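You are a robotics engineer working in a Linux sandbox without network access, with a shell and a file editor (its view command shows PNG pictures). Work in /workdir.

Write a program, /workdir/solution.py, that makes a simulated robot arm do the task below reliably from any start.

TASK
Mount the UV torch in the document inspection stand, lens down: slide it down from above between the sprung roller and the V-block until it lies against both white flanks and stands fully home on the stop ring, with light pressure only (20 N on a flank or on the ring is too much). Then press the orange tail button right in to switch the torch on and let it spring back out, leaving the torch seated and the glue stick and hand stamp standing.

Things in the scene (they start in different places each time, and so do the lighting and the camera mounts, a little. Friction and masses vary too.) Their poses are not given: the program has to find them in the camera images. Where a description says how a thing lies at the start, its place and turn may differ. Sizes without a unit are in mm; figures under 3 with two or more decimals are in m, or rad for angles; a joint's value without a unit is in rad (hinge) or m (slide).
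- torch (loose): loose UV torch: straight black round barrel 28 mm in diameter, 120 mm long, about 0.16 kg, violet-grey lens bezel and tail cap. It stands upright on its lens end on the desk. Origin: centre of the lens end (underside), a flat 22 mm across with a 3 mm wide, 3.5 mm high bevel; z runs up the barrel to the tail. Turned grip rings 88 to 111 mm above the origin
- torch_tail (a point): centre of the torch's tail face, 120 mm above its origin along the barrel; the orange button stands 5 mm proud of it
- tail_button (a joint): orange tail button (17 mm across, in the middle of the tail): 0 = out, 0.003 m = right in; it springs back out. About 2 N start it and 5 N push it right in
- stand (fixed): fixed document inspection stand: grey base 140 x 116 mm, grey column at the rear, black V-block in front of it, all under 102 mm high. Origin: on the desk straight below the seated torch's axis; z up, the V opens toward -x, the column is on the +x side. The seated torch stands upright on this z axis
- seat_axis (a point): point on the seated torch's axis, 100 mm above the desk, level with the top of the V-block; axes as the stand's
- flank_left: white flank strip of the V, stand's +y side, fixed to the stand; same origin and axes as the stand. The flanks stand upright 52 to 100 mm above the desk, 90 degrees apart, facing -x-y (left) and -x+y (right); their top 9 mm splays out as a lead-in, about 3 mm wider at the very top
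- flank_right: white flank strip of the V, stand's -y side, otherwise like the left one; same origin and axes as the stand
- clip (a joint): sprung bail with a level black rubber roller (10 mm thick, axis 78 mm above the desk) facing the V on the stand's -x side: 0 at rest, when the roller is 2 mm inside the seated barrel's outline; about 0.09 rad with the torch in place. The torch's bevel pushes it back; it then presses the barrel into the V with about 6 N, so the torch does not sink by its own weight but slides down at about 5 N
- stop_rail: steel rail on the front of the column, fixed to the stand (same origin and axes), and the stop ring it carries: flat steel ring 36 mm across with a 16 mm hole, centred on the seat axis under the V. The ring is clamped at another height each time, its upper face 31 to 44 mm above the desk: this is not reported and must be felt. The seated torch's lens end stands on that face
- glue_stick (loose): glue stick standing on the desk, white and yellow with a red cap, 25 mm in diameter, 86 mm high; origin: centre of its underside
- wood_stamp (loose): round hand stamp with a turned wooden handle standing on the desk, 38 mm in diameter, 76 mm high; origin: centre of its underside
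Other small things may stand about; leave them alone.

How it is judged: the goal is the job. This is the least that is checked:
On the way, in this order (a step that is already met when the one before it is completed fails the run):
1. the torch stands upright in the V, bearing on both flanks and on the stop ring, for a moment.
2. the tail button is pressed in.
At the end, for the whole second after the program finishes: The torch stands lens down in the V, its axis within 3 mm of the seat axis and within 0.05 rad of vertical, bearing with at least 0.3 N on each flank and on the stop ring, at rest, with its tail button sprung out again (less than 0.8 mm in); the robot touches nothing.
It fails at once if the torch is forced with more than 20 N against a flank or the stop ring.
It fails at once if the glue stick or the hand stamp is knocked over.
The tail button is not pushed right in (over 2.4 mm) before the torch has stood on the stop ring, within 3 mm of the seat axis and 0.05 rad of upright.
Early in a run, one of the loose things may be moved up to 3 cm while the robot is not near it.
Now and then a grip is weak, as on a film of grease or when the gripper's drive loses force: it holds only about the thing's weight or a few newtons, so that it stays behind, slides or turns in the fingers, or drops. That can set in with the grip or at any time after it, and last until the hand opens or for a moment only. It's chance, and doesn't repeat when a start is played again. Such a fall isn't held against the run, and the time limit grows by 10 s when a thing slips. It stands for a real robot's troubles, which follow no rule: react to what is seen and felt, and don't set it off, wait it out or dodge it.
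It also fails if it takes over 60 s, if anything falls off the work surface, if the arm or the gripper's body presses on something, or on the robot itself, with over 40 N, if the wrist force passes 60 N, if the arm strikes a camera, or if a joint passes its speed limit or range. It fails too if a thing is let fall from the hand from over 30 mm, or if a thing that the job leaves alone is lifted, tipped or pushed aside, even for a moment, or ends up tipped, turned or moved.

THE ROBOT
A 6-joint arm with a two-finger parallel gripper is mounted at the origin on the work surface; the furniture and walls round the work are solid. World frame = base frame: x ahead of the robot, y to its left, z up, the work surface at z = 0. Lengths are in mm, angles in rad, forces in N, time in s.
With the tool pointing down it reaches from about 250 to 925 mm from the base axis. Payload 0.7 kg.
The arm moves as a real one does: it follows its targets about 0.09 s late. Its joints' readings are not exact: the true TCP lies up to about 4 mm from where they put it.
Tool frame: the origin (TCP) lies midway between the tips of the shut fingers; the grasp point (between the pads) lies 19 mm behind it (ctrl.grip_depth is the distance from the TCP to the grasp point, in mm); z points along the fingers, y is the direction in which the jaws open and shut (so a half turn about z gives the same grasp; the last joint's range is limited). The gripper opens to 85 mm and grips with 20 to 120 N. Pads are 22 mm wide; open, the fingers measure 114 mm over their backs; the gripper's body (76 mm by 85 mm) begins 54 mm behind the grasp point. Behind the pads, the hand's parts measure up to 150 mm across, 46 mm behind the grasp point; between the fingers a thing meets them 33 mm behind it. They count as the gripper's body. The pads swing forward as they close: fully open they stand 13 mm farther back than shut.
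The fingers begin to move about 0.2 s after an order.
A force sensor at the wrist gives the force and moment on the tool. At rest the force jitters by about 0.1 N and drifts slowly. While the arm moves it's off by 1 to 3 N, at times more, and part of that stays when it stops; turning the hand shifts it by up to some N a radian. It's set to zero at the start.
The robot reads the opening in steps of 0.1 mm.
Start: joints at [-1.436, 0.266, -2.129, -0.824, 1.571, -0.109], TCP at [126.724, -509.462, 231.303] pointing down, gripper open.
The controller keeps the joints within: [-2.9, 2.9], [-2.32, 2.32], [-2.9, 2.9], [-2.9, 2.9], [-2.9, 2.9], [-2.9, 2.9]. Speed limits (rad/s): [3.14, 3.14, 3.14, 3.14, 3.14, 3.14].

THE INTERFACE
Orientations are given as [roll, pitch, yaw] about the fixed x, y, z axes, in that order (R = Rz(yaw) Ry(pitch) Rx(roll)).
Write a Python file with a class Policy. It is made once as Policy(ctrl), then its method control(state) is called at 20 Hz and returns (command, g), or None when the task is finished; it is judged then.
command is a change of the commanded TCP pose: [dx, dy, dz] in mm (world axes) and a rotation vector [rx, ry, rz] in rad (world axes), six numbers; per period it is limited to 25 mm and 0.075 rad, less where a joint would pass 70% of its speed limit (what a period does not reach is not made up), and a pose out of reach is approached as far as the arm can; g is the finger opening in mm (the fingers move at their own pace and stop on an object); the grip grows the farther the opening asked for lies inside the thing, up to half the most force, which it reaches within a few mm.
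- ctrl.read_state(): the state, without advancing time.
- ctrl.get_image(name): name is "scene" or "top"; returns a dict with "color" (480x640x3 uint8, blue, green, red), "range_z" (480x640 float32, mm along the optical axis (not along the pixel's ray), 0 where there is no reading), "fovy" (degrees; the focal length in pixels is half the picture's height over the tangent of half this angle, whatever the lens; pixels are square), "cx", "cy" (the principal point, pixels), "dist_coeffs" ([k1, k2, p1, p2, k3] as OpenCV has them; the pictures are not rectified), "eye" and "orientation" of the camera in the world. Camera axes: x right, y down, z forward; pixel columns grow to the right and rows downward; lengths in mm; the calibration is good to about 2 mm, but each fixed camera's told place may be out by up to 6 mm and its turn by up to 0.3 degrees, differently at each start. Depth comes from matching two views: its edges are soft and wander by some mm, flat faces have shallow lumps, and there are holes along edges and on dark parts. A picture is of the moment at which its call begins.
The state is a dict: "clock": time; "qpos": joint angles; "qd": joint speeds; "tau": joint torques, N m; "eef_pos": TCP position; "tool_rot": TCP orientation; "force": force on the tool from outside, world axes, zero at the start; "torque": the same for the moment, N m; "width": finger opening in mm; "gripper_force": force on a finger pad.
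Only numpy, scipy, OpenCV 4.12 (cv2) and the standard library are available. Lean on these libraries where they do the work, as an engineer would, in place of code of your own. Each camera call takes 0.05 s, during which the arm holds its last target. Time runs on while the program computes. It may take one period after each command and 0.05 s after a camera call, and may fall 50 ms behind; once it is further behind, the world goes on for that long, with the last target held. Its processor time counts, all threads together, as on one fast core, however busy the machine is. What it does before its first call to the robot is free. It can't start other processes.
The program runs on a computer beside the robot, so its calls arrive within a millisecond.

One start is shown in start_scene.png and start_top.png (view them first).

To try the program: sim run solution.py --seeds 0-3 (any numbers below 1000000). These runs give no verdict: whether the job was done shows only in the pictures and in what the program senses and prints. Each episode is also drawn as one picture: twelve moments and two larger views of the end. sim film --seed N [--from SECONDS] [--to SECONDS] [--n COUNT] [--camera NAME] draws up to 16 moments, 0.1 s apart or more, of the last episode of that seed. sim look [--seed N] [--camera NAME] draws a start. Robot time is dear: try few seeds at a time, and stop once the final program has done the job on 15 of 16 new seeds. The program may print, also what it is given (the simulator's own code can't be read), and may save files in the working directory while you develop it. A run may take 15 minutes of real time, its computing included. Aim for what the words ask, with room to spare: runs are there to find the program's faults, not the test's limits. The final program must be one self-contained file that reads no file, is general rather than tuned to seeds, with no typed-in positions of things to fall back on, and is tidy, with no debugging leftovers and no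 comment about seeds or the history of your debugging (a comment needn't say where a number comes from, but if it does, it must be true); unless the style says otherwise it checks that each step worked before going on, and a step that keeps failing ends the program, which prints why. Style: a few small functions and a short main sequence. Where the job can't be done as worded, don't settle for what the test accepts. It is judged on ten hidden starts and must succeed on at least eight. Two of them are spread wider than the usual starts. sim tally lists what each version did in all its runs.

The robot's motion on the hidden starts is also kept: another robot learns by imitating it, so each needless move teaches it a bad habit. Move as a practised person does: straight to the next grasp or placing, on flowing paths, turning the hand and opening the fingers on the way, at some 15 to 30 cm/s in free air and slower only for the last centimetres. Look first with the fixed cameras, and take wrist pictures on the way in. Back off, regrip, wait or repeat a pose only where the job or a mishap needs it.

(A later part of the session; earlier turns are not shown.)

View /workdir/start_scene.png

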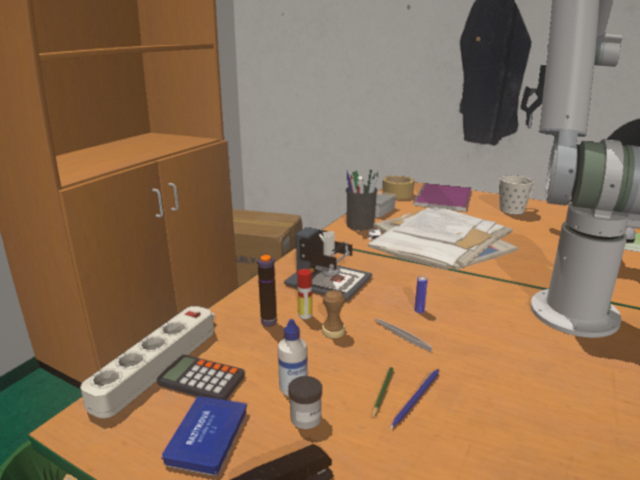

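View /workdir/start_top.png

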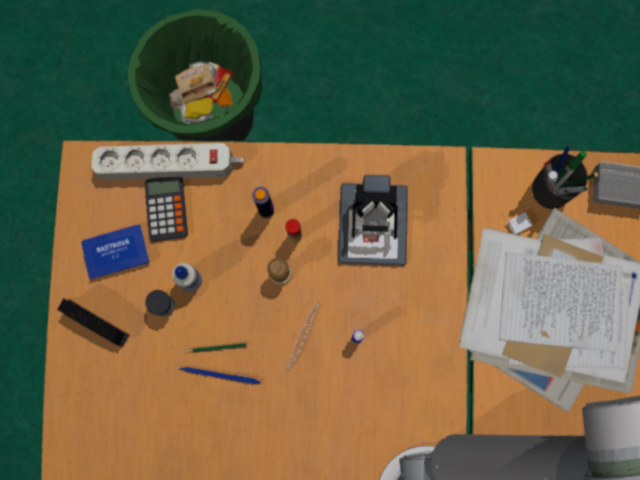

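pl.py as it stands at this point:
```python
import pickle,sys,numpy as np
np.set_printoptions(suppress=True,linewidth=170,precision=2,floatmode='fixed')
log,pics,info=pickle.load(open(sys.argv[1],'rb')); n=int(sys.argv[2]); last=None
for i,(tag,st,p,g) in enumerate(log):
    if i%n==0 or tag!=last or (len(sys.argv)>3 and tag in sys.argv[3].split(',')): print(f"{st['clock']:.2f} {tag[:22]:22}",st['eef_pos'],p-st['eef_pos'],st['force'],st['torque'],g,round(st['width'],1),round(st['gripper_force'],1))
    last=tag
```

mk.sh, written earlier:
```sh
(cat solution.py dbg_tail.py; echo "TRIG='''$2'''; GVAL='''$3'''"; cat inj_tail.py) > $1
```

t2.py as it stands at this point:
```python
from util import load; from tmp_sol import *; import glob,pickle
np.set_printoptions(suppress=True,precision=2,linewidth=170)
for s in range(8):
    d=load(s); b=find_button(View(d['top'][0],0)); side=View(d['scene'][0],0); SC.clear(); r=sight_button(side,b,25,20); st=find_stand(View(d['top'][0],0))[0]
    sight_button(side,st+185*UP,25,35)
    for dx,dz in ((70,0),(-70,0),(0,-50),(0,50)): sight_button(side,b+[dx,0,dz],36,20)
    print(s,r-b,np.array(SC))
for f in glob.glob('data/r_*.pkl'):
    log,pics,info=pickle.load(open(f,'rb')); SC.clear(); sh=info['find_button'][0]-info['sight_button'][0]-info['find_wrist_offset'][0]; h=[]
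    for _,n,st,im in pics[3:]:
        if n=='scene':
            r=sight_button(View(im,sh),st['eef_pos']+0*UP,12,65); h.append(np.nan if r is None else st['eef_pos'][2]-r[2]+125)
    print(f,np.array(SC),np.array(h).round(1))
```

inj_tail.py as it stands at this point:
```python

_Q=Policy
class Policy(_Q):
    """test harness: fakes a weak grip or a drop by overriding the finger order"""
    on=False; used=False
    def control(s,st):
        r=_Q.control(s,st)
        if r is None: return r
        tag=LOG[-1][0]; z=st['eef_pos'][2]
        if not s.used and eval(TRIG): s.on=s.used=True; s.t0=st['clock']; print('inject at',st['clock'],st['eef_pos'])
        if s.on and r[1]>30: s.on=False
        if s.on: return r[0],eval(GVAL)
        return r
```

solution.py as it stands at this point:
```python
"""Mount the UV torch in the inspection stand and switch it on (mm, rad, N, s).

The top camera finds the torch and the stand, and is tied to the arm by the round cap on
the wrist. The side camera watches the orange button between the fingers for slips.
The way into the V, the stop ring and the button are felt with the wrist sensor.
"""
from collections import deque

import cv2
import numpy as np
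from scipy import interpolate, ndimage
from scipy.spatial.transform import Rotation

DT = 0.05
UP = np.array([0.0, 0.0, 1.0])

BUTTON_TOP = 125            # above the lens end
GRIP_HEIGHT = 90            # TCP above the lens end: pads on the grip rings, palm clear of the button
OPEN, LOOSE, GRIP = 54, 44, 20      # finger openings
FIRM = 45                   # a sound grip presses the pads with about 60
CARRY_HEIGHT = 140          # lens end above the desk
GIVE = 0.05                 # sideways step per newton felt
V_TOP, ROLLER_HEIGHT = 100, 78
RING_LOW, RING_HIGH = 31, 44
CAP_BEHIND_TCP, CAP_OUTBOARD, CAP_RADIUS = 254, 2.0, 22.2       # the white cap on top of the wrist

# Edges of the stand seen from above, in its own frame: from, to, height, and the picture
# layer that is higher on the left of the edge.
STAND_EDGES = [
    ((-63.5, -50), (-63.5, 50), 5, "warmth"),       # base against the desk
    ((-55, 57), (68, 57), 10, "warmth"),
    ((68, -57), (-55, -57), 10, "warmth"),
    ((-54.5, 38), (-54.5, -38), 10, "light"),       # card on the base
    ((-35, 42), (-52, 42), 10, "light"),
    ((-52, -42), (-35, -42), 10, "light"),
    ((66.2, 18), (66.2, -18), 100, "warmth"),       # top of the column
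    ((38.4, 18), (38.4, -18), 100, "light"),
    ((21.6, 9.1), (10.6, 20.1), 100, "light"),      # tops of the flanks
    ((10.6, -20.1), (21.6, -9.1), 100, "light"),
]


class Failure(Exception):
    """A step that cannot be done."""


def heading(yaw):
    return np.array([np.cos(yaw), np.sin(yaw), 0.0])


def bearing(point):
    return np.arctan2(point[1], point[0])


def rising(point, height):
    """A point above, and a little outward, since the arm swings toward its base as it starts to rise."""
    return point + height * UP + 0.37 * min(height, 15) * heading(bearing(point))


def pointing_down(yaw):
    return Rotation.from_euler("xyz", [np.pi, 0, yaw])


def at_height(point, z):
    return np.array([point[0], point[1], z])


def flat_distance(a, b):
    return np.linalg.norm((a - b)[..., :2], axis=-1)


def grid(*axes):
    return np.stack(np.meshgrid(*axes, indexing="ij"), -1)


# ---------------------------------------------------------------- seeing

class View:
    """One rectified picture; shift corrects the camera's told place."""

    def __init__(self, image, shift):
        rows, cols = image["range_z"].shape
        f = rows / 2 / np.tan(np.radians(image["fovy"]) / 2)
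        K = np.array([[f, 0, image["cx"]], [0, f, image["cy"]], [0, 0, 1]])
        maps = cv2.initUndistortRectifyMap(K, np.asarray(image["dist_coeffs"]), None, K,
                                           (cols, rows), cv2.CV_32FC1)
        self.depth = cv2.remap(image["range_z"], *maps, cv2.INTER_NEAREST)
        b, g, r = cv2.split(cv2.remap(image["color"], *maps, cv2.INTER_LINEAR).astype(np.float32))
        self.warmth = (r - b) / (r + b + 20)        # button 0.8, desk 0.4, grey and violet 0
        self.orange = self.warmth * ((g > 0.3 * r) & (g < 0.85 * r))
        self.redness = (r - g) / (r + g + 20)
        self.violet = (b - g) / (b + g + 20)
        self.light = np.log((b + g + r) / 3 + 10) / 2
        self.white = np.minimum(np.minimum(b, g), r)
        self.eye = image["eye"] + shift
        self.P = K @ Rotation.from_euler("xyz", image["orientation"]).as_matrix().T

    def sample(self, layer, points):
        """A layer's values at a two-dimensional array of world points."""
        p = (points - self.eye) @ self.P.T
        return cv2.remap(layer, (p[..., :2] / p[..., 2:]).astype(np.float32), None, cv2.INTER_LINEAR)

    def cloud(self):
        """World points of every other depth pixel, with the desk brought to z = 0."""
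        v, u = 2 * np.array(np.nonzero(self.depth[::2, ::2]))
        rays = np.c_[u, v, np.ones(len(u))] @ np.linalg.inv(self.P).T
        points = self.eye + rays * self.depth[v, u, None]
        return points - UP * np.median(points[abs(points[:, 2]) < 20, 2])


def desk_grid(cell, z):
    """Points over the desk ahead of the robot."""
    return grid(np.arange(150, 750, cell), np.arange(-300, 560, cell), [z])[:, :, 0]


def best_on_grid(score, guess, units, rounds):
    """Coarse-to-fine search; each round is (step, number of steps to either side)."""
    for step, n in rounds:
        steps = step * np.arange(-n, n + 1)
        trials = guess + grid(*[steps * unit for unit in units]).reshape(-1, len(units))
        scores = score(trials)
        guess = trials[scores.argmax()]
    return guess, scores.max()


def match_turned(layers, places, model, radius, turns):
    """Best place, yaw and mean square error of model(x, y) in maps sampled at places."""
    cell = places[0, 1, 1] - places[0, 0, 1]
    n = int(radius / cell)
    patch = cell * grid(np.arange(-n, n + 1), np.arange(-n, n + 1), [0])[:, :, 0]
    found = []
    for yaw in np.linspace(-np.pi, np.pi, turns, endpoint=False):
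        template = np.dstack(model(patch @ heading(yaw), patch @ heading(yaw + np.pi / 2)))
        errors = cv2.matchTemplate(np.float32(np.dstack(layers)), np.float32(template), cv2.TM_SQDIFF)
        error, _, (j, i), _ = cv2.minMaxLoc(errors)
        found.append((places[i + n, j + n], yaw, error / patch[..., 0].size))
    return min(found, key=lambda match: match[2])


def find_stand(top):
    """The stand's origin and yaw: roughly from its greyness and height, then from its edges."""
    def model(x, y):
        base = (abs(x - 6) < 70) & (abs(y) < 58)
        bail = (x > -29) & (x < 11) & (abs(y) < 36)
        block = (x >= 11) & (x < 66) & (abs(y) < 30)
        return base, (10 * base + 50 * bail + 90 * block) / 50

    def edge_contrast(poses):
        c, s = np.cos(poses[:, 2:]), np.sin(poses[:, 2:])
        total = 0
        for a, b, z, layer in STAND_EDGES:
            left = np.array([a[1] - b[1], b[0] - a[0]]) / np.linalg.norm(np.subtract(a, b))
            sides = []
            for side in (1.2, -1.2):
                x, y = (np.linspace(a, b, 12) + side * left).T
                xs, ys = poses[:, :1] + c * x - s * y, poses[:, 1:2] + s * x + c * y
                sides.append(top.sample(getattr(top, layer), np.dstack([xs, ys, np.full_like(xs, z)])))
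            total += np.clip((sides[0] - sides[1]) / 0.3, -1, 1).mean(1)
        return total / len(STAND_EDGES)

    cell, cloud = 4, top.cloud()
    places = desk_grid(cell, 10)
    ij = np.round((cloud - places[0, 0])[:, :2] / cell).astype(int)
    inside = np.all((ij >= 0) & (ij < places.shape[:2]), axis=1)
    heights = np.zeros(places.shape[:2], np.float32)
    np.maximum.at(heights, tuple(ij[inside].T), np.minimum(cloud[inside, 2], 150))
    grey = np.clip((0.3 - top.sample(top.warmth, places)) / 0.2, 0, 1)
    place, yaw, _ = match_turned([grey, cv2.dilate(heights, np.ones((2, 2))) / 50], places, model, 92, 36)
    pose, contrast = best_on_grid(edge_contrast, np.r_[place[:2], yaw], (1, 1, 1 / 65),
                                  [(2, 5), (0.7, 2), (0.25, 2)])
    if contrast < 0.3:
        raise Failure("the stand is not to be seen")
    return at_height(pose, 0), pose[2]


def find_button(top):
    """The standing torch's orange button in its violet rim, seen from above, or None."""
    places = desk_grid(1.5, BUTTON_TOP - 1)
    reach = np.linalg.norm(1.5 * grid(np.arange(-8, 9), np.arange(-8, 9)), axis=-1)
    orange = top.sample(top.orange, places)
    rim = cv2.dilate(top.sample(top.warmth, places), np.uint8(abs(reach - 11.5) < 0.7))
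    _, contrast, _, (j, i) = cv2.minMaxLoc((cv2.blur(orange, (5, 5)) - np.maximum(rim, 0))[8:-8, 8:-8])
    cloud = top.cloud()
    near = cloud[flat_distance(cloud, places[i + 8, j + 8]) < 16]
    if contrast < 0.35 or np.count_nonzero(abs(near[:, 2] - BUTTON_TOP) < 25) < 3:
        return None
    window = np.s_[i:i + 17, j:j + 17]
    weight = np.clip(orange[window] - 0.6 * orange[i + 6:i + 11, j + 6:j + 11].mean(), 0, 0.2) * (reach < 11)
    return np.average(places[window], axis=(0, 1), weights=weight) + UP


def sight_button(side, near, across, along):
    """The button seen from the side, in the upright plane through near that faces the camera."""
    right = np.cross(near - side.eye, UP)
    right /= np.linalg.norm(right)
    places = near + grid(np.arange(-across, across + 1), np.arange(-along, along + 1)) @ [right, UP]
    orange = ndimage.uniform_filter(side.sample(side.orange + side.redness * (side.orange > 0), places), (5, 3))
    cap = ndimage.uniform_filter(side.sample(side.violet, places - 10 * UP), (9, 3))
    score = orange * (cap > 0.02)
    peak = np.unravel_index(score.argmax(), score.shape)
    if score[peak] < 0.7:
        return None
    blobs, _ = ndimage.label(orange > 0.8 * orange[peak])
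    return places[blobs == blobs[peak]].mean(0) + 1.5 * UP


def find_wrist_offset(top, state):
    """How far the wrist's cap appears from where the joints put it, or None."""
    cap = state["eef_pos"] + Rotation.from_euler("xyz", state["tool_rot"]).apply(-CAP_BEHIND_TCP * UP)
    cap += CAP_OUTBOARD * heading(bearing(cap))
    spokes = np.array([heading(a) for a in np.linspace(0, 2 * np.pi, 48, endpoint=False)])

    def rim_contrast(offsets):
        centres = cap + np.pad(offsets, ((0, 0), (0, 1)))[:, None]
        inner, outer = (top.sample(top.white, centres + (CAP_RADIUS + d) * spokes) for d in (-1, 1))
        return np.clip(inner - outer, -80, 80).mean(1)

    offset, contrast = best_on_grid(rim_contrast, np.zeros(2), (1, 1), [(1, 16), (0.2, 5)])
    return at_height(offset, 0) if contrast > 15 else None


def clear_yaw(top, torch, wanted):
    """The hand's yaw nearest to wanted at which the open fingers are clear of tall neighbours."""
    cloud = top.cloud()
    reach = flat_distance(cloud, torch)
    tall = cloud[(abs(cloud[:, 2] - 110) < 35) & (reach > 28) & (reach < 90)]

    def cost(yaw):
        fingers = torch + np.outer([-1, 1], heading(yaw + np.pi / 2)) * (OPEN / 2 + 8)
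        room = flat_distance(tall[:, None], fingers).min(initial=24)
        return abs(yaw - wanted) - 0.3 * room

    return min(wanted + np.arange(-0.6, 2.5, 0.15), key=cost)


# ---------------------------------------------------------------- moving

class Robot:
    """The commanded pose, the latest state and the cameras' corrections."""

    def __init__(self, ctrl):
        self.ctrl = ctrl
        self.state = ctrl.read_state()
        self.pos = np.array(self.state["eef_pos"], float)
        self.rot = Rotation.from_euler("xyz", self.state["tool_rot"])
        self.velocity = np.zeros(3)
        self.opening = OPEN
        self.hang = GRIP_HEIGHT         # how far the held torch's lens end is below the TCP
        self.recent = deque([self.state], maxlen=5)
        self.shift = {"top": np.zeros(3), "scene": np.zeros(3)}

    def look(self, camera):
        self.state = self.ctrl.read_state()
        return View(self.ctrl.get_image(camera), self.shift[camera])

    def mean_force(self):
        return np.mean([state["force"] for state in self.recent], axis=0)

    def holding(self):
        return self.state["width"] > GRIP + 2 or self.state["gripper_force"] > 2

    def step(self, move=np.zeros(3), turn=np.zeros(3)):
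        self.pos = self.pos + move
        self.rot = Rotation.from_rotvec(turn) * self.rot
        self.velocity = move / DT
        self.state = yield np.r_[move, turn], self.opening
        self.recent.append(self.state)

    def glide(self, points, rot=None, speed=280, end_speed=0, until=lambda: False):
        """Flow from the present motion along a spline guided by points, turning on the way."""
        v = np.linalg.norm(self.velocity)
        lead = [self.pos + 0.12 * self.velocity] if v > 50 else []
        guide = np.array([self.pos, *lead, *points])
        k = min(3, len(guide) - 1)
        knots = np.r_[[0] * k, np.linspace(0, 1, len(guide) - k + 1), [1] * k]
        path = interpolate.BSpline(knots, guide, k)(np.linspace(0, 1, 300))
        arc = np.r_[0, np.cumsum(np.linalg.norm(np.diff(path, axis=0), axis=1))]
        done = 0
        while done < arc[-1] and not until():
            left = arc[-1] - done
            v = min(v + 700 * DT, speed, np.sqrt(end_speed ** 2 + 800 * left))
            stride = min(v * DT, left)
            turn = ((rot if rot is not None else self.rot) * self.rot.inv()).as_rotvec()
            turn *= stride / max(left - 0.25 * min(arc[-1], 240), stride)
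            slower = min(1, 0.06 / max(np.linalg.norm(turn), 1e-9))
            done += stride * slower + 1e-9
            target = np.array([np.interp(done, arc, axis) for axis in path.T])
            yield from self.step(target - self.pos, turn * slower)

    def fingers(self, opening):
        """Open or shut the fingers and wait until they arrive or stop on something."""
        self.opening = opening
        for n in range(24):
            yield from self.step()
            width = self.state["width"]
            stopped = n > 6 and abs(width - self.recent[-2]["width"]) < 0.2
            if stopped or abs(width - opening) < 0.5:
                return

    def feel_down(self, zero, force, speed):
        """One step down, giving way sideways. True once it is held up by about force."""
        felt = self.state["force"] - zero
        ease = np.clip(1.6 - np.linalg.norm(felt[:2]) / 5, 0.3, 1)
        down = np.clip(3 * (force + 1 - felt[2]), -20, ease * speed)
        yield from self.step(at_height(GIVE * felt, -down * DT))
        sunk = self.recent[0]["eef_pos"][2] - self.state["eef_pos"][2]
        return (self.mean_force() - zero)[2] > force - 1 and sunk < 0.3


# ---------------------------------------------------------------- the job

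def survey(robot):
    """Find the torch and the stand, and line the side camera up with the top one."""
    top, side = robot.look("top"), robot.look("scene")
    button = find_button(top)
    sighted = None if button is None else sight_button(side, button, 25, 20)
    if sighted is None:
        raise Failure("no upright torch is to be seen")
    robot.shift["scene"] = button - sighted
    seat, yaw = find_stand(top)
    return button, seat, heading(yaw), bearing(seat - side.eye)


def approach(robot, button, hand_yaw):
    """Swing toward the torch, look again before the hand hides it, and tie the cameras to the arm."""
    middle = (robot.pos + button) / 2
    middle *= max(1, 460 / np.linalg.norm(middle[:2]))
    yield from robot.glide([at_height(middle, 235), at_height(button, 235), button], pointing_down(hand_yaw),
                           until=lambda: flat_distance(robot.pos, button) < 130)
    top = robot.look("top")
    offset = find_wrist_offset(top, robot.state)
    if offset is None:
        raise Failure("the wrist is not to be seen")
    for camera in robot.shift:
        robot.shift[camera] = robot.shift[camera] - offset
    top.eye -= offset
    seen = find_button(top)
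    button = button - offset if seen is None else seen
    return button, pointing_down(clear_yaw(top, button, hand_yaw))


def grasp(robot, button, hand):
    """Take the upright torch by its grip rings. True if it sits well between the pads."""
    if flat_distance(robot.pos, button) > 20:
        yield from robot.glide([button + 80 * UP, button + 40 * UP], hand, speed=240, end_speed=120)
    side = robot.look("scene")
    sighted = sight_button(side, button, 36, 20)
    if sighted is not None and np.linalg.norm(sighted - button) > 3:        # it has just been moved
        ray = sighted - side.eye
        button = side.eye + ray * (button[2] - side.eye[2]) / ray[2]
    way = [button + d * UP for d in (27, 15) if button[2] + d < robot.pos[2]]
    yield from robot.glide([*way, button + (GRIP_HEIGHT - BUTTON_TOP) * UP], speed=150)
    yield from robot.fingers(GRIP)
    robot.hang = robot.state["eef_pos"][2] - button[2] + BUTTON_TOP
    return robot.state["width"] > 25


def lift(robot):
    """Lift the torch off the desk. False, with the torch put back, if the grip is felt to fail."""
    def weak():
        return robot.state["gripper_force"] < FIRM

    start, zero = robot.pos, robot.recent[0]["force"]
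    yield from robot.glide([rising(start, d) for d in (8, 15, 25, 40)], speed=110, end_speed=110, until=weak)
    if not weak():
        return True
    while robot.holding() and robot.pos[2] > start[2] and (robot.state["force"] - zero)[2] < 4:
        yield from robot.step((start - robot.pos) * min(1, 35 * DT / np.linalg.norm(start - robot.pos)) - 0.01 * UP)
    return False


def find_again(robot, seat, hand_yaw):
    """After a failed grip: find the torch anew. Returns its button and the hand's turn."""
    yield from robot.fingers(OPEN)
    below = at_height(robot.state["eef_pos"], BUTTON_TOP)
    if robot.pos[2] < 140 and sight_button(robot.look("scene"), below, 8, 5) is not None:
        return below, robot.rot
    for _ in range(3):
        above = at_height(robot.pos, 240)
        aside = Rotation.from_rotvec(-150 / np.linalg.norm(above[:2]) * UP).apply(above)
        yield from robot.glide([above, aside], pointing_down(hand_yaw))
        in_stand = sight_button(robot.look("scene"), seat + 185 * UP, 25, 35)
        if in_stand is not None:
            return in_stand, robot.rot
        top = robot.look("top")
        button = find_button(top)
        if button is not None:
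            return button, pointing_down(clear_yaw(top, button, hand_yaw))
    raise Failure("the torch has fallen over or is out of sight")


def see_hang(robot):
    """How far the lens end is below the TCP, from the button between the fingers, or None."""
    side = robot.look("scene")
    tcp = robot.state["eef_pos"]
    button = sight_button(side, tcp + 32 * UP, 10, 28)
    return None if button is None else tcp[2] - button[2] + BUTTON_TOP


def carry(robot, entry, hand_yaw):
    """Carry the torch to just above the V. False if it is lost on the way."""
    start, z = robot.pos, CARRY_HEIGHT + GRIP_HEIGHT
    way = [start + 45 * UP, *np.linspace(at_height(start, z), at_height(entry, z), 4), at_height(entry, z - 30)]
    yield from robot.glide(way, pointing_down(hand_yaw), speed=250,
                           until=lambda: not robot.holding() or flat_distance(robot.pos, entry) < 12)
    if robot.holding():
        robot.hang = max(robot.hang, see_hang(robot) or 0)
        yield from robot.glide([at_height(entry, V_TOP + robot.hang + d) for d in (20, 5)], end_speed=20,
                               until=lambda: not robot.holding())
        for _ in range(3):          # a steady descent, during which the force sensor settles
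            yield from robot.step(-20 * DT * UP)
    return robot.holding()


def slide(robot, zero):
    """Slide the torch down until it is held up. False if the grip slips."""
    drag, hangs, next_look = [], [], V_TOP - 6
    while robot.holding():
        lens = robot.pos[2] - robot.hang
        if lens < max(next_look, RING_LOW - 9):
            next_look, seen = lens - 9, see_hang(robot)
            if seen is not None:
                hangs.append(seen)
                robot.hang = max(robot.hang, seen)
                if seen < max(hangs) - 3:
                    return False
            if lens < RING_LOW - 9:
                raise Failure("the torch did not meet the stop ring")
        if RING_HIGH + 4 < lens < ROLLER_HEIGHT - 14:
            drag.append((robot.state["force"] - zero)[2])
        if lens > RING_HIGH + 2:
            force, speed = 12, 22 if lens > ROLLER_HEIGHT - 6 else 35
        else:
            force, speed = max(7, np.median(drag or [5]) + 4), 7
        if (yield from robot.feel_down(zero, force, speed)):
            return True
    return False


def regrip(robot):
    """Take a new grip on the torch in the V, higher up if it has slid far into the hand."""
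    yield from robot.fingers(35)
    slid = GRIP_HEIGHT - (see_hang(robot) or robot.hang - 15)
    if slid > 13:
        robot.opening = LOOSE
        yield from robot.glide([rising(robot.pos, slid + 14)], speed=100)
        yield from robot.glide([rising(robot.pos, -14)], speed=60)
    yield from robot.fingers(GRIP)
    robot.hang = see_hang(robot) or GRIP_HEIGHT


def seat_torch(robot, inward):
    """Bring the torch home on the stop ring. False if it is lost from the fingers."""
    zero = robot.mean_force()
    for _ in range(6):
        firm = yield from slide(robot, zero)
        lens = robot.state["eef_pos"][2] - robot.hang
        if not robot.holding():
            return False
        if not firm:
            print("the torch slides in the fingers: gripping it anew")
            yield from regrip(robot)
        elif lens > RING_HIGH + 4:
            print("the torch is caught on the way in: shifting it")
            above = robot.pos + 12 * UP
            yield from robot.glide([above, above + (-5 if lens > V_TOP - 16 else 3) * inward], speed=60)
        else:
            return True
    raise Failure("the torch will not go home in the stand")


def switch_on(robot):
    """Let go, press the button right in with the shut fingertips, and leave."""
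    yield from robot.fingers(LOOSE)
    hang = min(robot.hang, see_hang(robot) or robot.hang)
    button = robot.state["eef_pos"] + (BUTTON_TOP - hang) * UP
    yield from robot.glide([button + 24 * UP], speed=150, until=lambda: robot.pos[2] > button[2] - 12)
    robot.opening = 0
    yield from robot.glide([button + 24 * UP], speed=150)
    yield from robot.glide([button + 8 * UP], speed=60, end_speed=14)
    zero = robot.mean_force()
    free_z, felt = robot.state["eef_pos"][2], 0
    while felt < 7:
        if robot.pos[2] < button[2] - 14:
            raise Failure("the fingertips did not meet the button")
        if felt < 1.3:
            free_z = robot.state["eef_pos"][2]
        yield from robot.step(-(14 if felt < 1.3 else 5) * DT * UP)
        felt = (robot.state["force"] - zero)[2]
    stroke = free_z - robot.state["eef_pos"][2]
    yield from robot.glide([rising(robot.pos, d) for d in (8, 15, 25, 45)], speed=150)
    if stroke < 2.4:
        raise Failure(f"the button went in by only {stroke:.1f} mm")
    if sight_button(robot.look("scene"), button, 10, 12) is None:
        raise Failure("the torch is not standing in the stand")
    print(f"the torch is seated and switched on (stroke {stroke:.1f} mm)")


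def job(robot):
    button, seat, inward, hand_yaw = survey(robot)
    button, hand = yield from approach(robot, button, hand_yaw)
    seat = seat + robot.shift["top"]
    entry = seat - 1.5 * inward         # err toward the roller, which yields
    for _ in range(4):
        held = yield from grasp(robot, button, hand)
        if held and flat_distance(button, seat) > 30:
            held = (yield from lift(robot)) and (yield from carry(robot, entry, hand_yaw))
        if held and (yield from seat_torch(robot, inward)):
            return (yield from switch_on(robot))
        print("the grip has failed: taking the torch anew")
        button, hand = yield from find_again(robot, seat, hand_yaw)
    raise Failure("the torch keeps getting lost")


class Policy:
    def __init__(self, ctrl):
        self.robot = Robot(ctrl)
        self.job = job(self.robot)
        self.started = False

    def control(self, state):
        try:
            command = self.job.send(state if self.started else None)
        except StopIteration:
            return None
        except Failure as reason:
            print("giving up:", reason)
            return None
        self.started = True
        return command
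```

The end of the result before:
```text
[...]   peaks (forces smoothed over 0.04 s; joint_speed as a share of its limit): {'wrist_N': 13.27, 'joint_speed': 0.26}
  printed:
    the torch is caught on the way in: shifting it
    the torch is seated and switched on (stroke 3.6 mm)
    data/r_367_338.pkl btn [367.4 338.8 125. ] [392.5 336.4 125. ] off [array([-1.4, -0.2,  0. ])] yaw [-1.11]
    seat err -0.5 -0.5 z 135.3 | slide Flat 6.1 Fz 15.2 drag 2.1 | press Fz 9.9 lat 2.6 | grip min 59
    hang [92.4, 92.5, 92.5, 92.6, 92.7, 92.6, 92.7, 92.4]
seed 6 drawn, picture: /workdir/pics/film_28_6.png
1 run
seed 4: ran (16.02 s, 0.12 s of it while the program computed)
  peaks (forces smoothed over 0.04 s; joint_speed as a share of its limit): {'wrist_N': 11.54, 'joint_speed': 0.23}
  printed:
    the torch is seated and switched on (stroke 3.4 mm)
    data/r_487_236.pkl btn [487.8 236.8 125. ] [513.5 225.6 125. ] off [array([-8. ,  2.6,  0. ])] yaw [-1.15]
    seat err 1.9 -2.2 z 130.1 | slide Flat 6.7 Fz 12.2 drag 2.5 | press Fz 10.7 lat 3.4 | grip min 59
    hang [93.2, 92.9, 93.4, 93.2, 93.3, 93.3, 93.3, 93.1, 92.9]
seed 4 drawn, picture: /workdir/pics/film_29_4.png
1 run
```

```bash
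cd /workdir; python3 pl.py data/r_403_181.pkl 1 | awk '$1>8 && $1<16.8' | awk 'NR%4==0 || /regrip/ || $1>14.9' | cut -c1-135; sim film --seed 11 --from 8.3 --to 9.8 --n 8
```

```text
8.17 seat_torch/slide/feel_ [440.13  35.28 174.85] [-0.04  0.26 -1.35] [ 0.39 -0.11 -1.57] [ 0.01 -0.00  0.00] 20 26.5 58.9
8.37 seat_torch/slide/feel_ [440.15  35.28 173.62] [-0.02  0.22 -1.32] [ 0.28 -0.36 -1.48] [ 0.01 -0.01  0.01] 20 26.5 58.9
8.57 seat_torch/slide/feel_ [440.31  35.27 172.52] [-0.14  0.18 -1.42] [ 0.40 -0.27 -1.26] [-0.01 -0.08  0.01] 20 26.5 58.9
8.62 seat_torch/regrip/fing [440.40  35.27 172.29] [-0.24  0.19 -1.19] [ 0.42 -0.33 -0.90] [-0.03 -0.11  0.01] 35 26.5 58.9
8.67 seat_torch/regrip/fing [440.49  35.26 172.06] [-0.33  0.19 -0.96] [ 0.54 -0.36 -0.88] [-0.01 -0.16  0.01] 35 26.5 58.9
8.72 seat_torch/regrip/fing [440.55  35.26 171.91] [-0.38  0.20 -0.81] [ 0.78  0.02 -0.78] [-0.03 -0.18  0.00] 35 26.5 58.9
8.77 seat_torch/regrip/fing [440.57  35.26 171.86] [-0.40  0.20 -0.76] [ 0.83 -0.11 -0.68] [-0.02 -0.22  0.00] 35 26.5 59.0
8.82 seat_torch/regrip/fing [440.55  35.26 171.85] [-0.39  0.20 -0.75] [ 0.90 -0.05 -0.68] [-0.02 -0.22  0.00] 35 26.5 59.0
8.87 seat_torch/regrip/fing [440.40  35.27 171.76] [-0.23  0.18 -0.66] [-0.06 -0.06  0.41] [ 0.01 -0.00 -0.01] 35 32.4 0.0
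8.92 seat_torch/regrip/fing [440.35  35.27 171.73] [-0.18  0.18 -0.63] [ 0.10 -0.36  0.16] [-0.00 -0.01 -0.01] 20 34.9 0.0
9.02 seat_torch/regrip/fing [440.36  35.12 171.73] [-0.19  0.33 -0.63] [ 0.16 -0.04  0.02] [ 0.03 -0.02  0.01] 20 34.9 0.1
9.07 seat_torch/regrip/fing [440.37  35.03 171.73] [-0.20  0.43 -0.63] [-0.05 -0.18  0.22] [ 0.02 -0.01 -0.01] 20 34.9 0.0
9.12 seat_torch/regrip/fing [440.37  34.98 171.73] [-0.21  0.47 -0.63] [ 0.05 -0.08  0.19] [ 0.03 -0.03 -0.01] 20 34.9 0.1
9.17 seat_torch/regrip/fing [440.37  34.96 171.73] [-0.21  0.49 -0.63] [ 0.07 -0.07  0.22] [ 0.03 -0.01 -0.00] 20 34.9 0.1
9.22 seat_torch/regrip/fing [440.38  34.96 171.74] [-0.22  0.50 -0.64] [ 0.49 -0.16  0.37] [ 0.02 -0.08 -0.00] 20 29.2 0.2
9.27 seat_torch/regrip/fing [440.85  35.18 172.08] [-0.68  0.27 -0.98] [ 3.42  1.19 -0.09] [ 0.39 -0.89 -0.01] 20 26.3 59.5
9.32 seat_torch/regrip/fing [440.85  35.19 172.09] [-0.68  0.27 -0.99] [3.31 1.13 0.67] [ 0.38 -0.93 -0.00] 20 26.3 59.6
9.52 seat_torch/slide/slide [440.85  35.18 172.09] [-0.34  0.40 -2.89] [3.56 1.27 1.01] [ 0.38 -0.92  0.01] 20 26.3 59.6
9.72 seat_torch/slide/slide [441.20  35.18 168.89] [-0.13  0.66 -4.39] [3.37 1.90 0.11] [ 0.50 -0.94 -0.01] 20 26.3 59.4
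9.97 seat_torch/slide/slide [441.33  35.18 161.85] [ 0.38  1.06 -3.30] [3.05 2.01 0.13] [ 0.51 -0.89  0.02] 20 26.3 59.4
10.17 seat_torch/slide/slide [441.62  35.06 156.82] [ 0.51  1.58 -4.29] [1.88 2.02 0.90] [ 0.57 -0.46  0.01] 20 26.3 59.2
10.42 seat_torch/slide/slide [441.90  35.43 150.68] [ 0.43  1.63 -4.26] [0.01 1.79 0.99] [ 0.33 -0.03  0.02] 20 26.3 58.9
10.67 seat_torch/slide/slide [441.93  36.22 143.55] [ 0.45  0.93 -2.05] [-0.06 -0.52  0.71] [-0.18  0.09  0.01] 20 26.3 58.6
10.87 seat_torch/slide/slide [442.00  36.34 141.19] [ 0.25  0.61 -1.09] [-0.82 -1.13  0.71] [-0.32  0.31  0.00] 20 26.3 58.6
11.07 seat_torch/slide/slide [442.00  36.34 140.07] [ 0.05  0.38 -1.37] [-1.06 -1.06  0.95] [-0.32  0.38  0.00] 20 26.3 58.6
11.27 seat_torch/slide/slide [441.96  36.40 138.75] [-0.09  0.08 -1.45] [-0.62 -1.37  0.59] [-0.39  0.33  0.00] 20 26.3 58.6
11.47 seat_torch/slide/slide [441.90  36.49 137.41] [-0.16 -0.34 -1.51] [-0.39 -1.76  0.28] [-0.49  0.23  0.01] 20 26.3 58.6
11.67 seat_torch/slide/slide [441.86  36.54 136.05] [-0.14 -0.79 -1.55] [ 0.12 -2.18  0.14] [-0.56  0.14  0.01] 20 26.3 58.7
11.92 seat_torch/slide/slide [441.85  36.58 134.57] [-0.06 -1.27 -1.47] [ 0.43 -2.11  0.40] [-0.56  0.04  0.00] 20 26.3 58.7
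12.12 seat_torch/slide/slide [441.91  36.01 133.24] [-0.05 -0.75 -1.54] [0.48 0.73 0.77] [ 0.06 -0.01  0.00] 20 26.3 58.8
12.32 seat_torch/slide/slide [441.96  35.76 131.79] [-0.03 -0.21 -1.49] [0.47 1.73 0.62] [ 0.34 -0.01  0.02] 20 26.3 59.0
12.52 seat_torch/slide/slide [441.99  35.77 130.35] [-0.01  0.14 -1.45] [0.19 1.91 0.67] [ 0.39 -0.01  0.01] 20 26.3 59.0
12.72 seat_torch/slide/slide [442.04  35.73 128.93] [-0.05  0.57 -1.43] [0.22 2.24 0.65] [0.49 0.01 0.02] 20 26.3 59.0
12.92 seat_torch/slide/slide [442.10  35.65 127.56] [-0.14  1.23 -1.41] [-1.17  3.38  3.51] [0.69 0.26 0.02] 20 26.3 59.2
13.12 seat_torch/regrip/fing [442.32  35.66 127.43] [-1.02  1.96  0.98] [-4.10  5.16 11.12] [0.88 1.01 0.05] 35 26.3 59.7
13.17 seat_torch/regrip/fing [442.30  35.66 127.44] [-1.00  1.96  0.96] [-2.61  4.93  9.28] [0.88 0.71 0.05] 35 26.3 59.5
13.22 seat_torch/regrip/fing [442.20  35.66 127.45] [-0.90  1.95  0.95] [-0.80  4.75  7.74] [0.87 0.27 0.07] 35 26.3 59.5
13.27 seat_torch/regrip/fing [442.18  35.66 127.45] [-0.88  1.96  0.96] [-0.62  4.63  8.22] [0.86 0.24 0.05] 35 26.3 59.6
13.32 seat_torch/regrip/fing [442.18  35.66 127.45] [-0.88  1.95  0.96] [-0.61  4.73  8.44] [0.87 0.23 0.06] 35 26.3 59.6
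13.37 seat_torch/regrip/fing [441.61  35.19 126.99] [-0.31  2.43  1.41] [ 0.52  0.85 -0.51] [ 0.09 -0.08  0.01] 35 32.3 0.3
13.42 seat_torch/regrip/fing [441.29  35.17 126.76] [0.01 2.45 1.65] [ 0.16 -0.09  0.00] [-0.01  0.00 -0.00] 20 34.9 0.0
13.52 seat_torch/regrip/fing [441.06  35.19 126.78] [0.25 2.43 1.63] [ 0.09 -0.14  0.20] [ 0.01  0.00 -0.00] 20 34.9 0.0
13.57 seat_torch/regrip/fing [441.07  35.22 127.12] [0.23 2.40 1.29] [ 0.06 -0.18  0.23] [ 0.00 -0.00  0.00] 20 34.9 0.0
13.62 seat_torch/regrip/fing [441.10  35.46 127.50] [0.20 2.16 0.90] [-0.17  0.05 -0.14] [ 0.01 -0.02 -0.00] 20 34.9 0.0
13.67 seat_torch/regrip/fing [441.12  35.77 127.85] [0.18 1.85 0.56] [ 0.02 -0.11  0.14] [ 0.01 -0.01  0.01] 20 34.9 0.0
13.72 seat_torch/regrip/fing [441.31  36.09 128.32] [-0.01  1.53  0.09] [3.46 0.72 4.23] [ 0.16 -0.67  0.00] 20 29.2 1.6
13.77 seat_torch/regrip/fing [441.46  36.54 128.74] [-0.16  1.08 -0.34] [ 5.81  1.40 -2.00] [ 0.31 -1.35 -0.01] 20 26.3 59.6
13.82 seat_torch/regrip/fing [441.45  36.72 128.83] [-0.15  0.90 -0.42] [ 5.17  0.49 -2.03] [ 0.15 -1.29 -0.00] 20 26.3 59.5
14.07 seat_torch/slide/slide [441.45  36.83 128.83] [ 0.67  0.82 -0.97] [ 5.28  0.10 -1.81] [ 0.09 -1.27  0.01] 20 26.3 59.5
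14.27 seat_torch/slide/slide [441.44  36.90 128.83] [ 1.73  0.78 -1.73] [ 5.38  0.10 -1.91] [ 0.03 -1.27  0.00] 20 26.3 59.5
14.47 seat_torch/slide/slide [441.75  36.92 128.89] [ 2.36  0.73 -2.70] [ 3.54 -0.57 -1.46] [-0.09 -0.90  0.02] 20 26.3 59.4
14.67 seat_torch/slide/slide [443.11  36.71 128.42] [0.31 0.53 0.16] [-6.47 -2.28 19.51] [-0.63  1.78  0.02] 20 26.3 60.7
14.72 seat_torch/regrip/fing [443.11  36.71 128.42] [0.31 0.53 0.16] [-6.58 -2.05 19.58] [-0.65  1.80  0.00] 35 26.3 60.7
14.77 seat_torch/regrip/fing [442.92  36.73 128.46] [0.51 0.50 0.12] [-2.25 -1.95 12.91] [-0.52  0.74  0.02] 35 26.3 60.1
14.82 seat_torch/regrip/fing [442.79  36.75 128.49] [0.64 0.49 0.09] [-0.49 -1.81  9.95] [-0.46  0.36  0.02] 35 26.3 59.9
14.87 seat_torch/regrip/fing [442.81  36.75 128.49] [0.61 0.49 0.09] [-0.92 -1.69 10.49] [-0.46  0.45  0.03] 35 26.3 59.9
14.92 seat_torch/regrip/fing [442.82  36.74 128.49] [0.60 0.49 0.09] [-0.84 -1.79 11.30] [-0.48  0.46  0.03] 35 26.3 59.9
14.97 seat_torch/regrip/fing [442.17  36.84 127.96] [1.25 0.40 0.62] [0.34 0.03 0.36] [0.01 0.00 0.00] 35 32.3 0.0
15.02 seat_torch/regrip/fing [441.94  36.85 127.78] [1.48 0.39 0.80] [ 0.18 -0.18  0.20] [ 0.01 -0.01  0.01] 20 34.9 0.0
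15.12 seat_torch/regrip/fing [441.94  36.85 127.77] [1.49 0.39 0.81] [0.10 0.05 0.33] [ 0.02 -0.02 -0.01] 20 34.9 0.0
15.17 seat_torch/regrip/fing [441.94  36.92 127.77] [1.49 0.32 0.81] [ 0.07 -0.11  0.14] [ 0.01 -0.00  0.00] 20 34.9 0.0
15.22 seat_torch/regrip/fing [442.04  36.95 127.79] [1.39 0.29 0.80] [-0.14 -0.01  0.03] [ 0.00 -0.00 -0.00] 20 34.9 0.0
15.27 seat_torch/regrip/fing [442.36  36.95 127.93] [1.06 0.28 0.65] [-0.02  0.17  0.19] [-0.00 -0.01  0.00] 20 34.9 0.0
15.32 seat_torch/regrip/fing [442.69  37.02 128.09] [0.73 0.22 0.49] [1.90 1.64 2.25] [ 0.27 -0.48  0.00] 20 29.2 1.4
15.37 seat_torch/regrip/fing [443.37  37.17 128.51] [0.06 0.07 0.07] [ 1.07  0.88 -2.20] [ 0.24 -0.11  0.02] 20 26.2 59.1
15.42 seat_torch/regrip/fing [443.34  37.18 128.50] [0.08 0.05 0.08] [ 1.26  1.21 -1.49] [ 0.28 -0.28  0.02] 20 26.2 59.2
15.47 seat_torch/slide/slide [443.34  37.18 128.50] [ 0.13  0.12 -0.27] [ 1.22  1.25 -1.55] [ 0.30 -0.29  0.02] 20 26.2 59.2
15.62 seat_torch/slide/slide [443.32  37.18 128.60] [ 0.22  0.19 -0.72] [ 1.44  1.37 -3.33] [ 0.30 -0.34  0.01] 20 26.2 59.1
15.67 seat_torch/slide/slide [443.32  37.18 128.60] [ 0.29  0.26 -1.07] [ 1.43  1.30 -3.00] [ 0.29 -0.33  0.02] 20 26.2 59.1
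15.72 seat_torch/slide/slide [443.32  37.18 128.60] [ 0.36  0.32 -1.42] [ 1.43  1.30 -2.96] [ 0.30 -0.33  0.01] 20 26.2 59.1
15.77 seat_torch/slide/slide [443.32  37.18 128.60] [ 0.43  0.39 -1.77] [ 1.46  1.25 -3.23] [ 0.31 -0.33  0.01] 20 26.2 59.1
15.82 seat_torch/slide/slide [443.36  37.17 128.64] [ 0.41  0.45 -2.16] [ 0.32  0.92 -3.70] [ 0.22 -0.01  0.01] 20 26.2 59.1
15.87 seat_torch/slide/slide [443.47  37.15 128.73] [ 0.21  0.51 -2.60] [-1.55  0.75 -4.11] [0.15 0.43 0.02] 20 26.2 59.1
15.92 seat_torch/slide/slide [443.65  37.13 128.73] [-0.26  0.54 -2.75] [-5.81  0.19  0.29] [ 0.03  1.34 -0.02] 20 26.2 59.6
15.97 seat_torch/slide/slide [443.84  37.09 128.53] [-0.89  0.55 -2.65] [-8.85 -0.66  2.90] [-0.19  2.09 -0.01] 20 26.2 59.9
16.02 seat_torch/slide/slide [443.97  37.07 128.45] [-1.66  0.57 -2.25] [-12.71   0.00   9.95] [-0.16  2.92 -0.04] 20 26.2 60.6
16.07 seat_torch/slide/slide [443.89  37.07 128.47] [-2.03  0.56 -2.37] [-8.99 -0.28  5.52] [-0.13  2.20 -0.00] 20 26.2 60.2
16.12 seat_torch/slide/slide [443.77  37.09 128.48] [-2.23  0.54 -2.49] [-6.39  0.07  2.60] [-0.06  1.60  0.01] 20 26.2 59.8
16.17 seat_torch/slide/slide [443.64  37.10 128.49] [-2.33  0.54 -2.74] [-4.50  0.22  0.54] [0.00 1.18 0.01] 20 26.2 59.6
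16.22 seat_torch/slide/slide [443.51  37.12 128.51] [-2.34  0.55 -3.11] [-2.81  0.46 -1.93] [0.08 0.81 0.01] 20 26.2 59.4
16.27 seat_torch/slide/slide [443.40  37.13 128.51] [-2.33  0.57 -3.46] [-1.92  0.53 -1.77] [0.12 0.60 0.02] 20 26.2 59.4
16.32 seat_torch/slide/slide [443.41  37.12 128.46] [-2.56  0.62 -3.66] [-4.30  0.75  5.09] [ 0.04  1.16 -0.00] 20 26.2 60.1
16.37 seat_torch/slide/slide [443.50  37.13 128.40] [-2.97  0.61 -2.93] [-6.58  0.05 12.25] [-0.15  1.75 -0.02] 20 26.2 60.9
16.42 seat_torch/slide/slide [443.51  37.14 128.38] [-3.35  0.59 -1.98] [-7.25 -0.28 13.97] [-0.27  1.87 -0.03] 20 26.2 61.0
16.47 switch_on/fingers      [443.46  37.16 128.38] [-3.30  0.57 -1.98] [-5.38 -0.64 13.12] [-0.29  1.47 -0.03] 44 26.2 61.0
16.52 switch_on/fingers      [443.46  37.16 128.39] [-3.30  0.57 -1.98] [-5.17 -0.74 12.84] [-0.29  1.47 -0.03] 44 26.2 61.0
16.57 switch_on/fingers      [443.46  37.16 128.38] [-3.30  0.57 -1.98] [-5.13 -0.79 12.95] [-0.28  1.47 -0.02] 44 26.2 61.0
16.62 switch_on/fingers      [443.46  37.16 128.39] [-3.30  0.57 -1.98] [-5.37 -0.69 12.84] [-0.28  1.47 -0.01] 44 26.2 61.0
16.67 switch_on/fingers      [443.46  37.16 128.38] [-3.30  0.57 -1.98] [-5.11 -0.76 12.89] [-0.29  1.48 -0.02] 44 26.2 61.0
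16.72 switch_on/fingers      [443.25  37.22 128.20] [-3.10  0.52 -1.80] [0.08 0.27 0.62] [ 0.01 -0.01  0.01] 44 32.1 0.0
16.77 switch_on/fingers      [443.17  37.21 128.14] [-3.01  0.52 -1.73] [-0.11 -0.06  0.25] [0.01 0.02 0.01] 44 39.5 0.0
picture: /workdir/pics/part_5_11.png
```

```bash
cd /workdir; python3 - <<'E'
s=open('solution.py').read()
s=s.replace('''def slide(robot, zero):
    """Slide the torch down until it is held up. False if the grip slips."""
    drag, hangs, next_look = [], [], V_TOP - 6
''','''def slide(robot, zero, drag):
    """Slide the torch down until it is held up, noting its drag. False if the grip slips."""
    hangs, next_look = [], V_TOP - 6
    creep = 7 if robot.pos[2] - robot.hang > RING_HIGH + 6 else 3       # starting from rest, the arm jerks free
''')
s=s.replace("np.median(drag or [5]) + 4), 7","np.median(drag or [4]) + 4), creep")
s=s.replace('''    zero = robot.mean_force()
    for _ in range(6):
        firm = yield from slide(robot, zero)''','''    zero, drag = robot.mean_force(), []
    for _ in range(6):
        firm = yield from slide(robot, zero, drag)''')
open('solution.py','w').write(s)
E
cat > t4.py <<'E'
from solution import *; import glob,pickle
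np.set_printoptions(suppress=True,precision=2,linewidth=170)
for f in glob.glob('data/r_*.pkl'):
    log,pics,info=pickle.load(open(f,'rb')); sh=info['find_button'][0]-sight_button(View(pics[1][3],0),info['find_button'][0],25,20)-info['find_wrist_offset'][0]; b=info['find_button'][1]
    r=sight_button(View(pics[3][3],sh),b,36,20); print(f,r-b, 'moved',np.linalg.norm(b-info['find_button'][0]+info['find_wrist_offset'][0]).round())
E
python3 t4.py
sh mk.sh i1.py "'slide' in tag and z<150" "27.95"; sed -i 's/if s.on and r\[1\]>30: s.on=False/if s.on and r[1]>30: s.on=False; s.n=getattr(s,"n",0)+1; s.used=s.n>1/' i1.py; sim run i1.py --seeds 11
```

```text
data/r_443_235.pkl [-4.87 -2.88  5.16] moved 0.0
data/r_563_77.pkl [ 0.17  0.11 -1.04] moved 22.0
data/r_499_293.pkl [-0.02 -0.02 -1.46] moved 16.0
data/r_472_320.pkl [-5.35 -4.03  8.53] moved 0.0
data/r_473_325.pkl [ 0.14  0.11 -0.65] moved 20.0
seed 11: ran (17.6 s, 0.1 s of it while the program computed)
  peaks (forces smoothed over 0.04 s; joint_speed as a share of its limit): {'wrist_N': 9.93, 'joint_speed': 0.31}
  printed:
    inject at 9.05 [442.55476821  35.03017288 147.25565039]
    the torch slides in the fingers: gripping it anew
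    inject at 13.0 [444.08147265  35.42362922 120.18016319]
    the torch is seated and switched on (stroke 3.3 mm)
    data/r_403_181.pkl btn [403.6 181.8 125. ] [411.2 182.  125. ] off [array([-7.6, -0.2,  0. ])] yaw [-1.15]
    seat err 2.3 0.9 z 119.8 | slide Flat 4.2 Fz 11.1 drag 5.6 | press Fz 10.2 lat 2.8 | grip min 2
    hang [94.0, 93.6, 94.0, 93.9, 93.1, 93.2, 93.0, 92.6, 89.3, 88.4, 88.7, 88.7, 87.1]
seed 11 drawn, picture: /workdir/pics/film_30_11.png
1 run
Traceback (most recent call last):
  File "/workdir/t4.py", line 5, in <module>
    r=sight_button(View(pics[3][3],sh),b,36,20); print(f,r-b, 'moved',np.linalg.norm(b-info['find_button'][0]+info['find_wrist_offset'][0]).round())
                                                         ~^~
TypeError: unsupported operand type(s) for -: 'NoneType' and 'float'
```

```bash
cd /workdir; sed -i "s/b=info\['find_button'\]\[1\]/b=info['find_button'][1]\n    if 'see_hang' not in info: continue/" t4.py; python3 t4.py; sed -n 1,60p solution.py >/dev/null; sed -n '/^# -.* the job/,$p' solution.py
```

```text
data/r_443_235.pkl [-4.87 -2.88  5.16] moved 0.0
data/r_563_77.pkl [ 0.17  0.11 -1.04] moved 22.0
data/r_499_293.pkl [-0.02 -0.02 -1.46] moved 16.0
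data/r_472_320.pkl [-5.35 -4.03  8.53] moved 0.0
data/r_473_325.pkl [ 0.14  0.11 -0.65] moved 20.0
data/r_367_338.pkl [ 0.02  0.01 -1.05] moved 24.0
data/r_503_261.pkl [-12.29  -8.69 -10.82] moved 0.0
data/r_387_201.pkl [-0.81 -0.43 -0.04] moved 16.0
data/r_487_236.pkl [ 0.23  0.16 -0.89] moved 20.0
data/r_403_181.pkl [  3.31   1.69 -11.83] moved 0.0
# ---------------------------------------------------------------- the job

def survey(robot):
    """Find the torch and the stand, and line the side camera up with the top one."""
    top, side = robot.look("top"), robot.look("scene")
    button = find_button(top)
    sighted = None if button is None else sight_button(side, button, 25, 20)
    if sighted is None:
        raise Failure("no upright torch is to be seen")
    robot.shift["scene"] = button - sighted
    seat, yaw = find_stand(top)
    return button, seat, heading(yaw), bearing(seat - side.eye)


def approach(robot, button, hand_yaw):
    """Swing toward the torch, look again before the hand hides it, and tie the cameras to the arm."""
    middle = (robot.pos + button) / 2
    middle *= max(1, 460 / np.linalg.norm(middle[:2]))
    yield from robot.glide([at_height(middle, 235), at_height(button, 235), button], pointing_down(hand_yaw),
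                           until=lambda: flat_distance(robot.pos, button) < 130)
    top = robot.look("top")
    offset = find_wrist_offset(top, robot.state)
    if offset is None:
        raise Failure("the wrist is not to be seen")
    for camera in robot.shift:
        robot.shift[camera] = robot.shift[camera] - offset
    top.eye -= offset
    seen = find_button(top)
    button = button - offset if seen is None else seen
    return button, pointing_down(clear_yaw(top, button, hand_yaw))


def grasp(robot, button, hand):
    """Take the upright torch by its grip rings. True if it sits well between the pads."""
    if flat_distance(robot.pos, button) > 20:
        yield from robot.glide([button + 80 * UP, button + 40 * UP], hand, speed=240, end_speed=120)
    side = robot.look("scene")
    sighted = sight_button(side, button, 36, 20)
    if sighted is not None and np.linalg.norm(sighted - button) > 3:        # it has just been moved
        ray = sighted - side.eye
        button = side.eye + ray * (button[2] - side.eye[2]) / ray[2]
    way = [button + d * UP for d in (27, 15) if button[2] + d < robot.pos[2]]
    yield from robot.glide([*way, button + (GRIP_HEIGHT - BUTTON_TOP) * UP], speed=150)
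    yield from robot.fingers(GRIP)
    robot.hang = robot.state["eef_pos"][2] - button[2] + BUTTON_TOP
    return robot.state["width"] > 25


def lift(robot):
    """Lift the torch off the desk. False, with the torch put back, if the grip is felt to fail."""
    def weak():
        return robot.state["gripper_force"] < FIRM

    start, zero = robot.pos, robot.recent[0]["force"]
    yield from robot.glide([rising(start, d) for d in (8, 15, 25, 40)], speed=110, end_speed=110, until=weak)
    if not weak():
        return True
    while robot.holding() and robot.pos[2] > start[2] and (robot.state["force"] - zero)[2] < 4:
        yield from robot.step((start - robot.pos) * min(1, 35 * DT / np.linalg.norm(start - robot.pos)) - 0.01 * UP)
    return False


def find_again(robot, seat, hand_yaw):
    """After a failed grip: find the torch anew. Returns its button and the hand's turn."""
    yield from robot.fingers(OPEN)
    below = at_height(robot.state["eef_pos"], BUTTON_TOP)
    if robot.pos[2] < 140 and sight_button(robot.look("scene"), below, 8, 5) is not None:
        return below, robot.rot
    for _ in range(3):
        above = at_height(robot.pos, 240)
        aside = Rotation.from_rotvec(-150 / np.linalg.norm(above[:2]) * UP).apply(above)
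        yield from robot.glide([above, aside], pointing_down(hand_yaw))
        in_stand = sight_button(robot.look("scene"), seat + 185 * UP, 25, 35)
        if in_stand is not None:
            return in_stand, robot.rot
        top = robot.look("top")
        button = find_button(top)
        if button is not None:
            return button, pointing_down(clear_yaw(top, button, hand_yaw))
    raise Failure("the torch has fallen over or is out of sight")


def see_hang(robot):
    """How far the lens end is below the TCP, from the button between the fingers, or None."""
    side = robot.look("scene")
    tcp = robot.state["eef_pos"]
    button = sight_button(side, tcp + 32 * UP, 10, 28)
    return None if button is None else tcp[2] - button[2] + BUTTON_TOP


def carry(robot, entry, hand_yaw):
    """Carry the torch to just above the V. False if it is lost on the way."""
    start, z = robot.pos, CARRY_HEIGHT + GRIP_HEIGHT
    way = [start + 45 * UP, *np.linspace(at_height(start, z), at_height(entry, z), 4), at_height(entry, z - 30)]
    yield from robot.glide(way, pointing_down(hand_yaw), speed=250,
                           until=lambda: not robot.holding() or flat_distance(robot.pos, entry) < 12)
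    if robot.holding():
        robot.hang = max(robot.hang, see_hang(robot) or 0)
        yield from robot.glide([at_height(entry, V_TOP + robot.hang + d) for d in (20, 5)], end_speed=20,
                               until=lambda: not robot.holding())
        for _ in range(3):          # a steady descent, during which the force sensor settles
            yield from robot.step(-20 * DT * UP)
    return robot.holding()


def slide(robot, zero, drag):
    """Slide the torch down until it is held up, noting its drag. False if the grip slips."""
    hangs, next_look = [], V_TOP - 6
    creep = 7 if robot.pos[2] - robot.hang > RING_HIGH + 6 else 3       # starting from rest, the arm jerks free
    while robot.holding():
        lens = robot.pos[2] - robot.hang
        if lens < max(next_look, RING_LOW - 9):
            next_look, seen = lens - 9, see_hang(robot)
            if seen is not None:
                hangs.append(seen)
                robot.hang = max(robot.hang, seen)
                if seen < max(hangs) - 3:
                    return False
            if lens < RING_LOW - 9:
                raise Failure("the torch did not meet the stop ring")
        if RING_HIGH + 4 < lens < ROLLER_HEIGHT - 14:
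            drag.append((robot.state["force"] - zero)[2])
        if lens > RING_HIGH + 2:
            force, speed = 12, 22 if lens > ROLLER_HEIGHT - 6 else 35
        else:
            force, speed = max(7, np.median(drag or [4]) + 4), creep
        if (yield from robot.feel_down(zero, force, speed)):
            return True
    return False


def regrip(robot):
    """Take a new grip on the torch in the V, higher up if it has slid far into the hand."""
    yield from robot.fingers(35)
    slid = GRIP_HEIGHT - (see_hang(robot) or robot.hang - 15)
    if slid > 13:
        robot.opening = LOOSE
        yield from robot.glide([rising(robot.pos, slid + 14)], speed=100)
        yield from robot.glide([rising(robot.pos, -14)], speed=60)
    yield from robot.fingers(GRIP)
    robot.hang = see_hang(robot) or GRIP_HEIGHT


def seat_torch(robot, inward):
    """Bring the torch home on the stop ring. False if it is lost from the fingers."""
    zero, drag = robot.mean_force(), []
    for _ in range(6):
        firm = yield from slide(robot, zero, drag)
        lens = robot.state["eef_pos"][2] - robot.hang
        if not robot.holding():
            return False
        if not firm:
            print("the torch slides in the fingers: gripping it anew")
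            yield from regrip(robot)
        elif lens > RING_HIGH + 4:
            print("the torch is caught on the way in: shifting it")
            above = robot.pos + 12 * UP
            yield from robot.glide([above, above + (-5 if lens > V_TOP - 16 else 3) * inward], speed=60)
        else:
            return True
    raise Failure("the torch will not go home in the stand")


def switch_on(robot):
    """Let go, press the button right in with the shut fingertips, and leave."""
    yield from robot.fingers(LOOSE)
    hang = min(robot.hang, see_hang(robot) or robot.hang)
    button = robot.state["eef_pos"] + (BUTTON_TOP - hang) * UP
    yield from robot.glide([button + 24 * UP], speed=150, until=lambda: robot.pos[2] > button[2] - 12)
    robot.opening = 0
    yield from robot.glide([button + 24 * UP], speed=150)
    yield from robot.glide([button + 8 * UP], speed=60, end_speed=14)
    zero = robot.mean_force()
    free_z, felt = robot.state["eef_pos"][2], 0
    while felt < 7:
        if robot.pos[2] < button[2] - 14:
            raise Failure("the fingertips did not meet the button")
        if felt < 1.3:
            free_z = robot.state["eef_pos"][2]
        yield from robot.step(-(14 if felt < 1.3 else 5) * DT * UP)
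        felt = (robot.state["force"] - zero)[2]
    stroke = free_z - robot.state["eef_pos"][2]
    yield from robot.glide([rising(robot.pos, d) for d in (8, 15, 25, 45)], speed=150)
    if stroke < 2.4:
        raise Failure(f"the button went in by only {stroke:.1f} mm")
    if sight_button(robot.look("scene"), button, 10, 12) is None:
        raise Failure("the torch is not standing in the stand")
    print(f"the torch is seated and switched on (stroke {stroke:.1f} mm)")


def job(robot):
    button, seat, inward, hand_yaw = survey(robot)
    button, hand = yield from approach(robot, button, hand_yaw)
    seat = seat + robot.shift["top"]
    entry = seat - 1.5 * inward         # err toward the roller, which yields
    for _ in range(4):
        held = yield from grasp(robot, button, hand)
        if held and flat_distance(button, seat) > 30:
            held = (yield from lift(robot)) and (yield from carry(robot, entry, hand_yaw))
        if held and (yield from seat_torch(robot, inward)):
            return (yield from switch_on(robot))
        print("the grip has failed: taking the torch anew")
        button, hand = yield from find_again(robot, seat, hand_yaw)
    raise Failure("the torch keeps getting lost")


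class Policy:
    def __init__(self, ctrl):
        self.robot = Robot(ctrl)
        self.job = job(self.robot)
        self.started = False

    def control(self, state):
        try:
            command = self.job.send(state if self.started else None)
        except StopIteration:
            return None
        except Failure as reason:
            print("giving up:", reason)
            return None
        self.started = True
        return command
```

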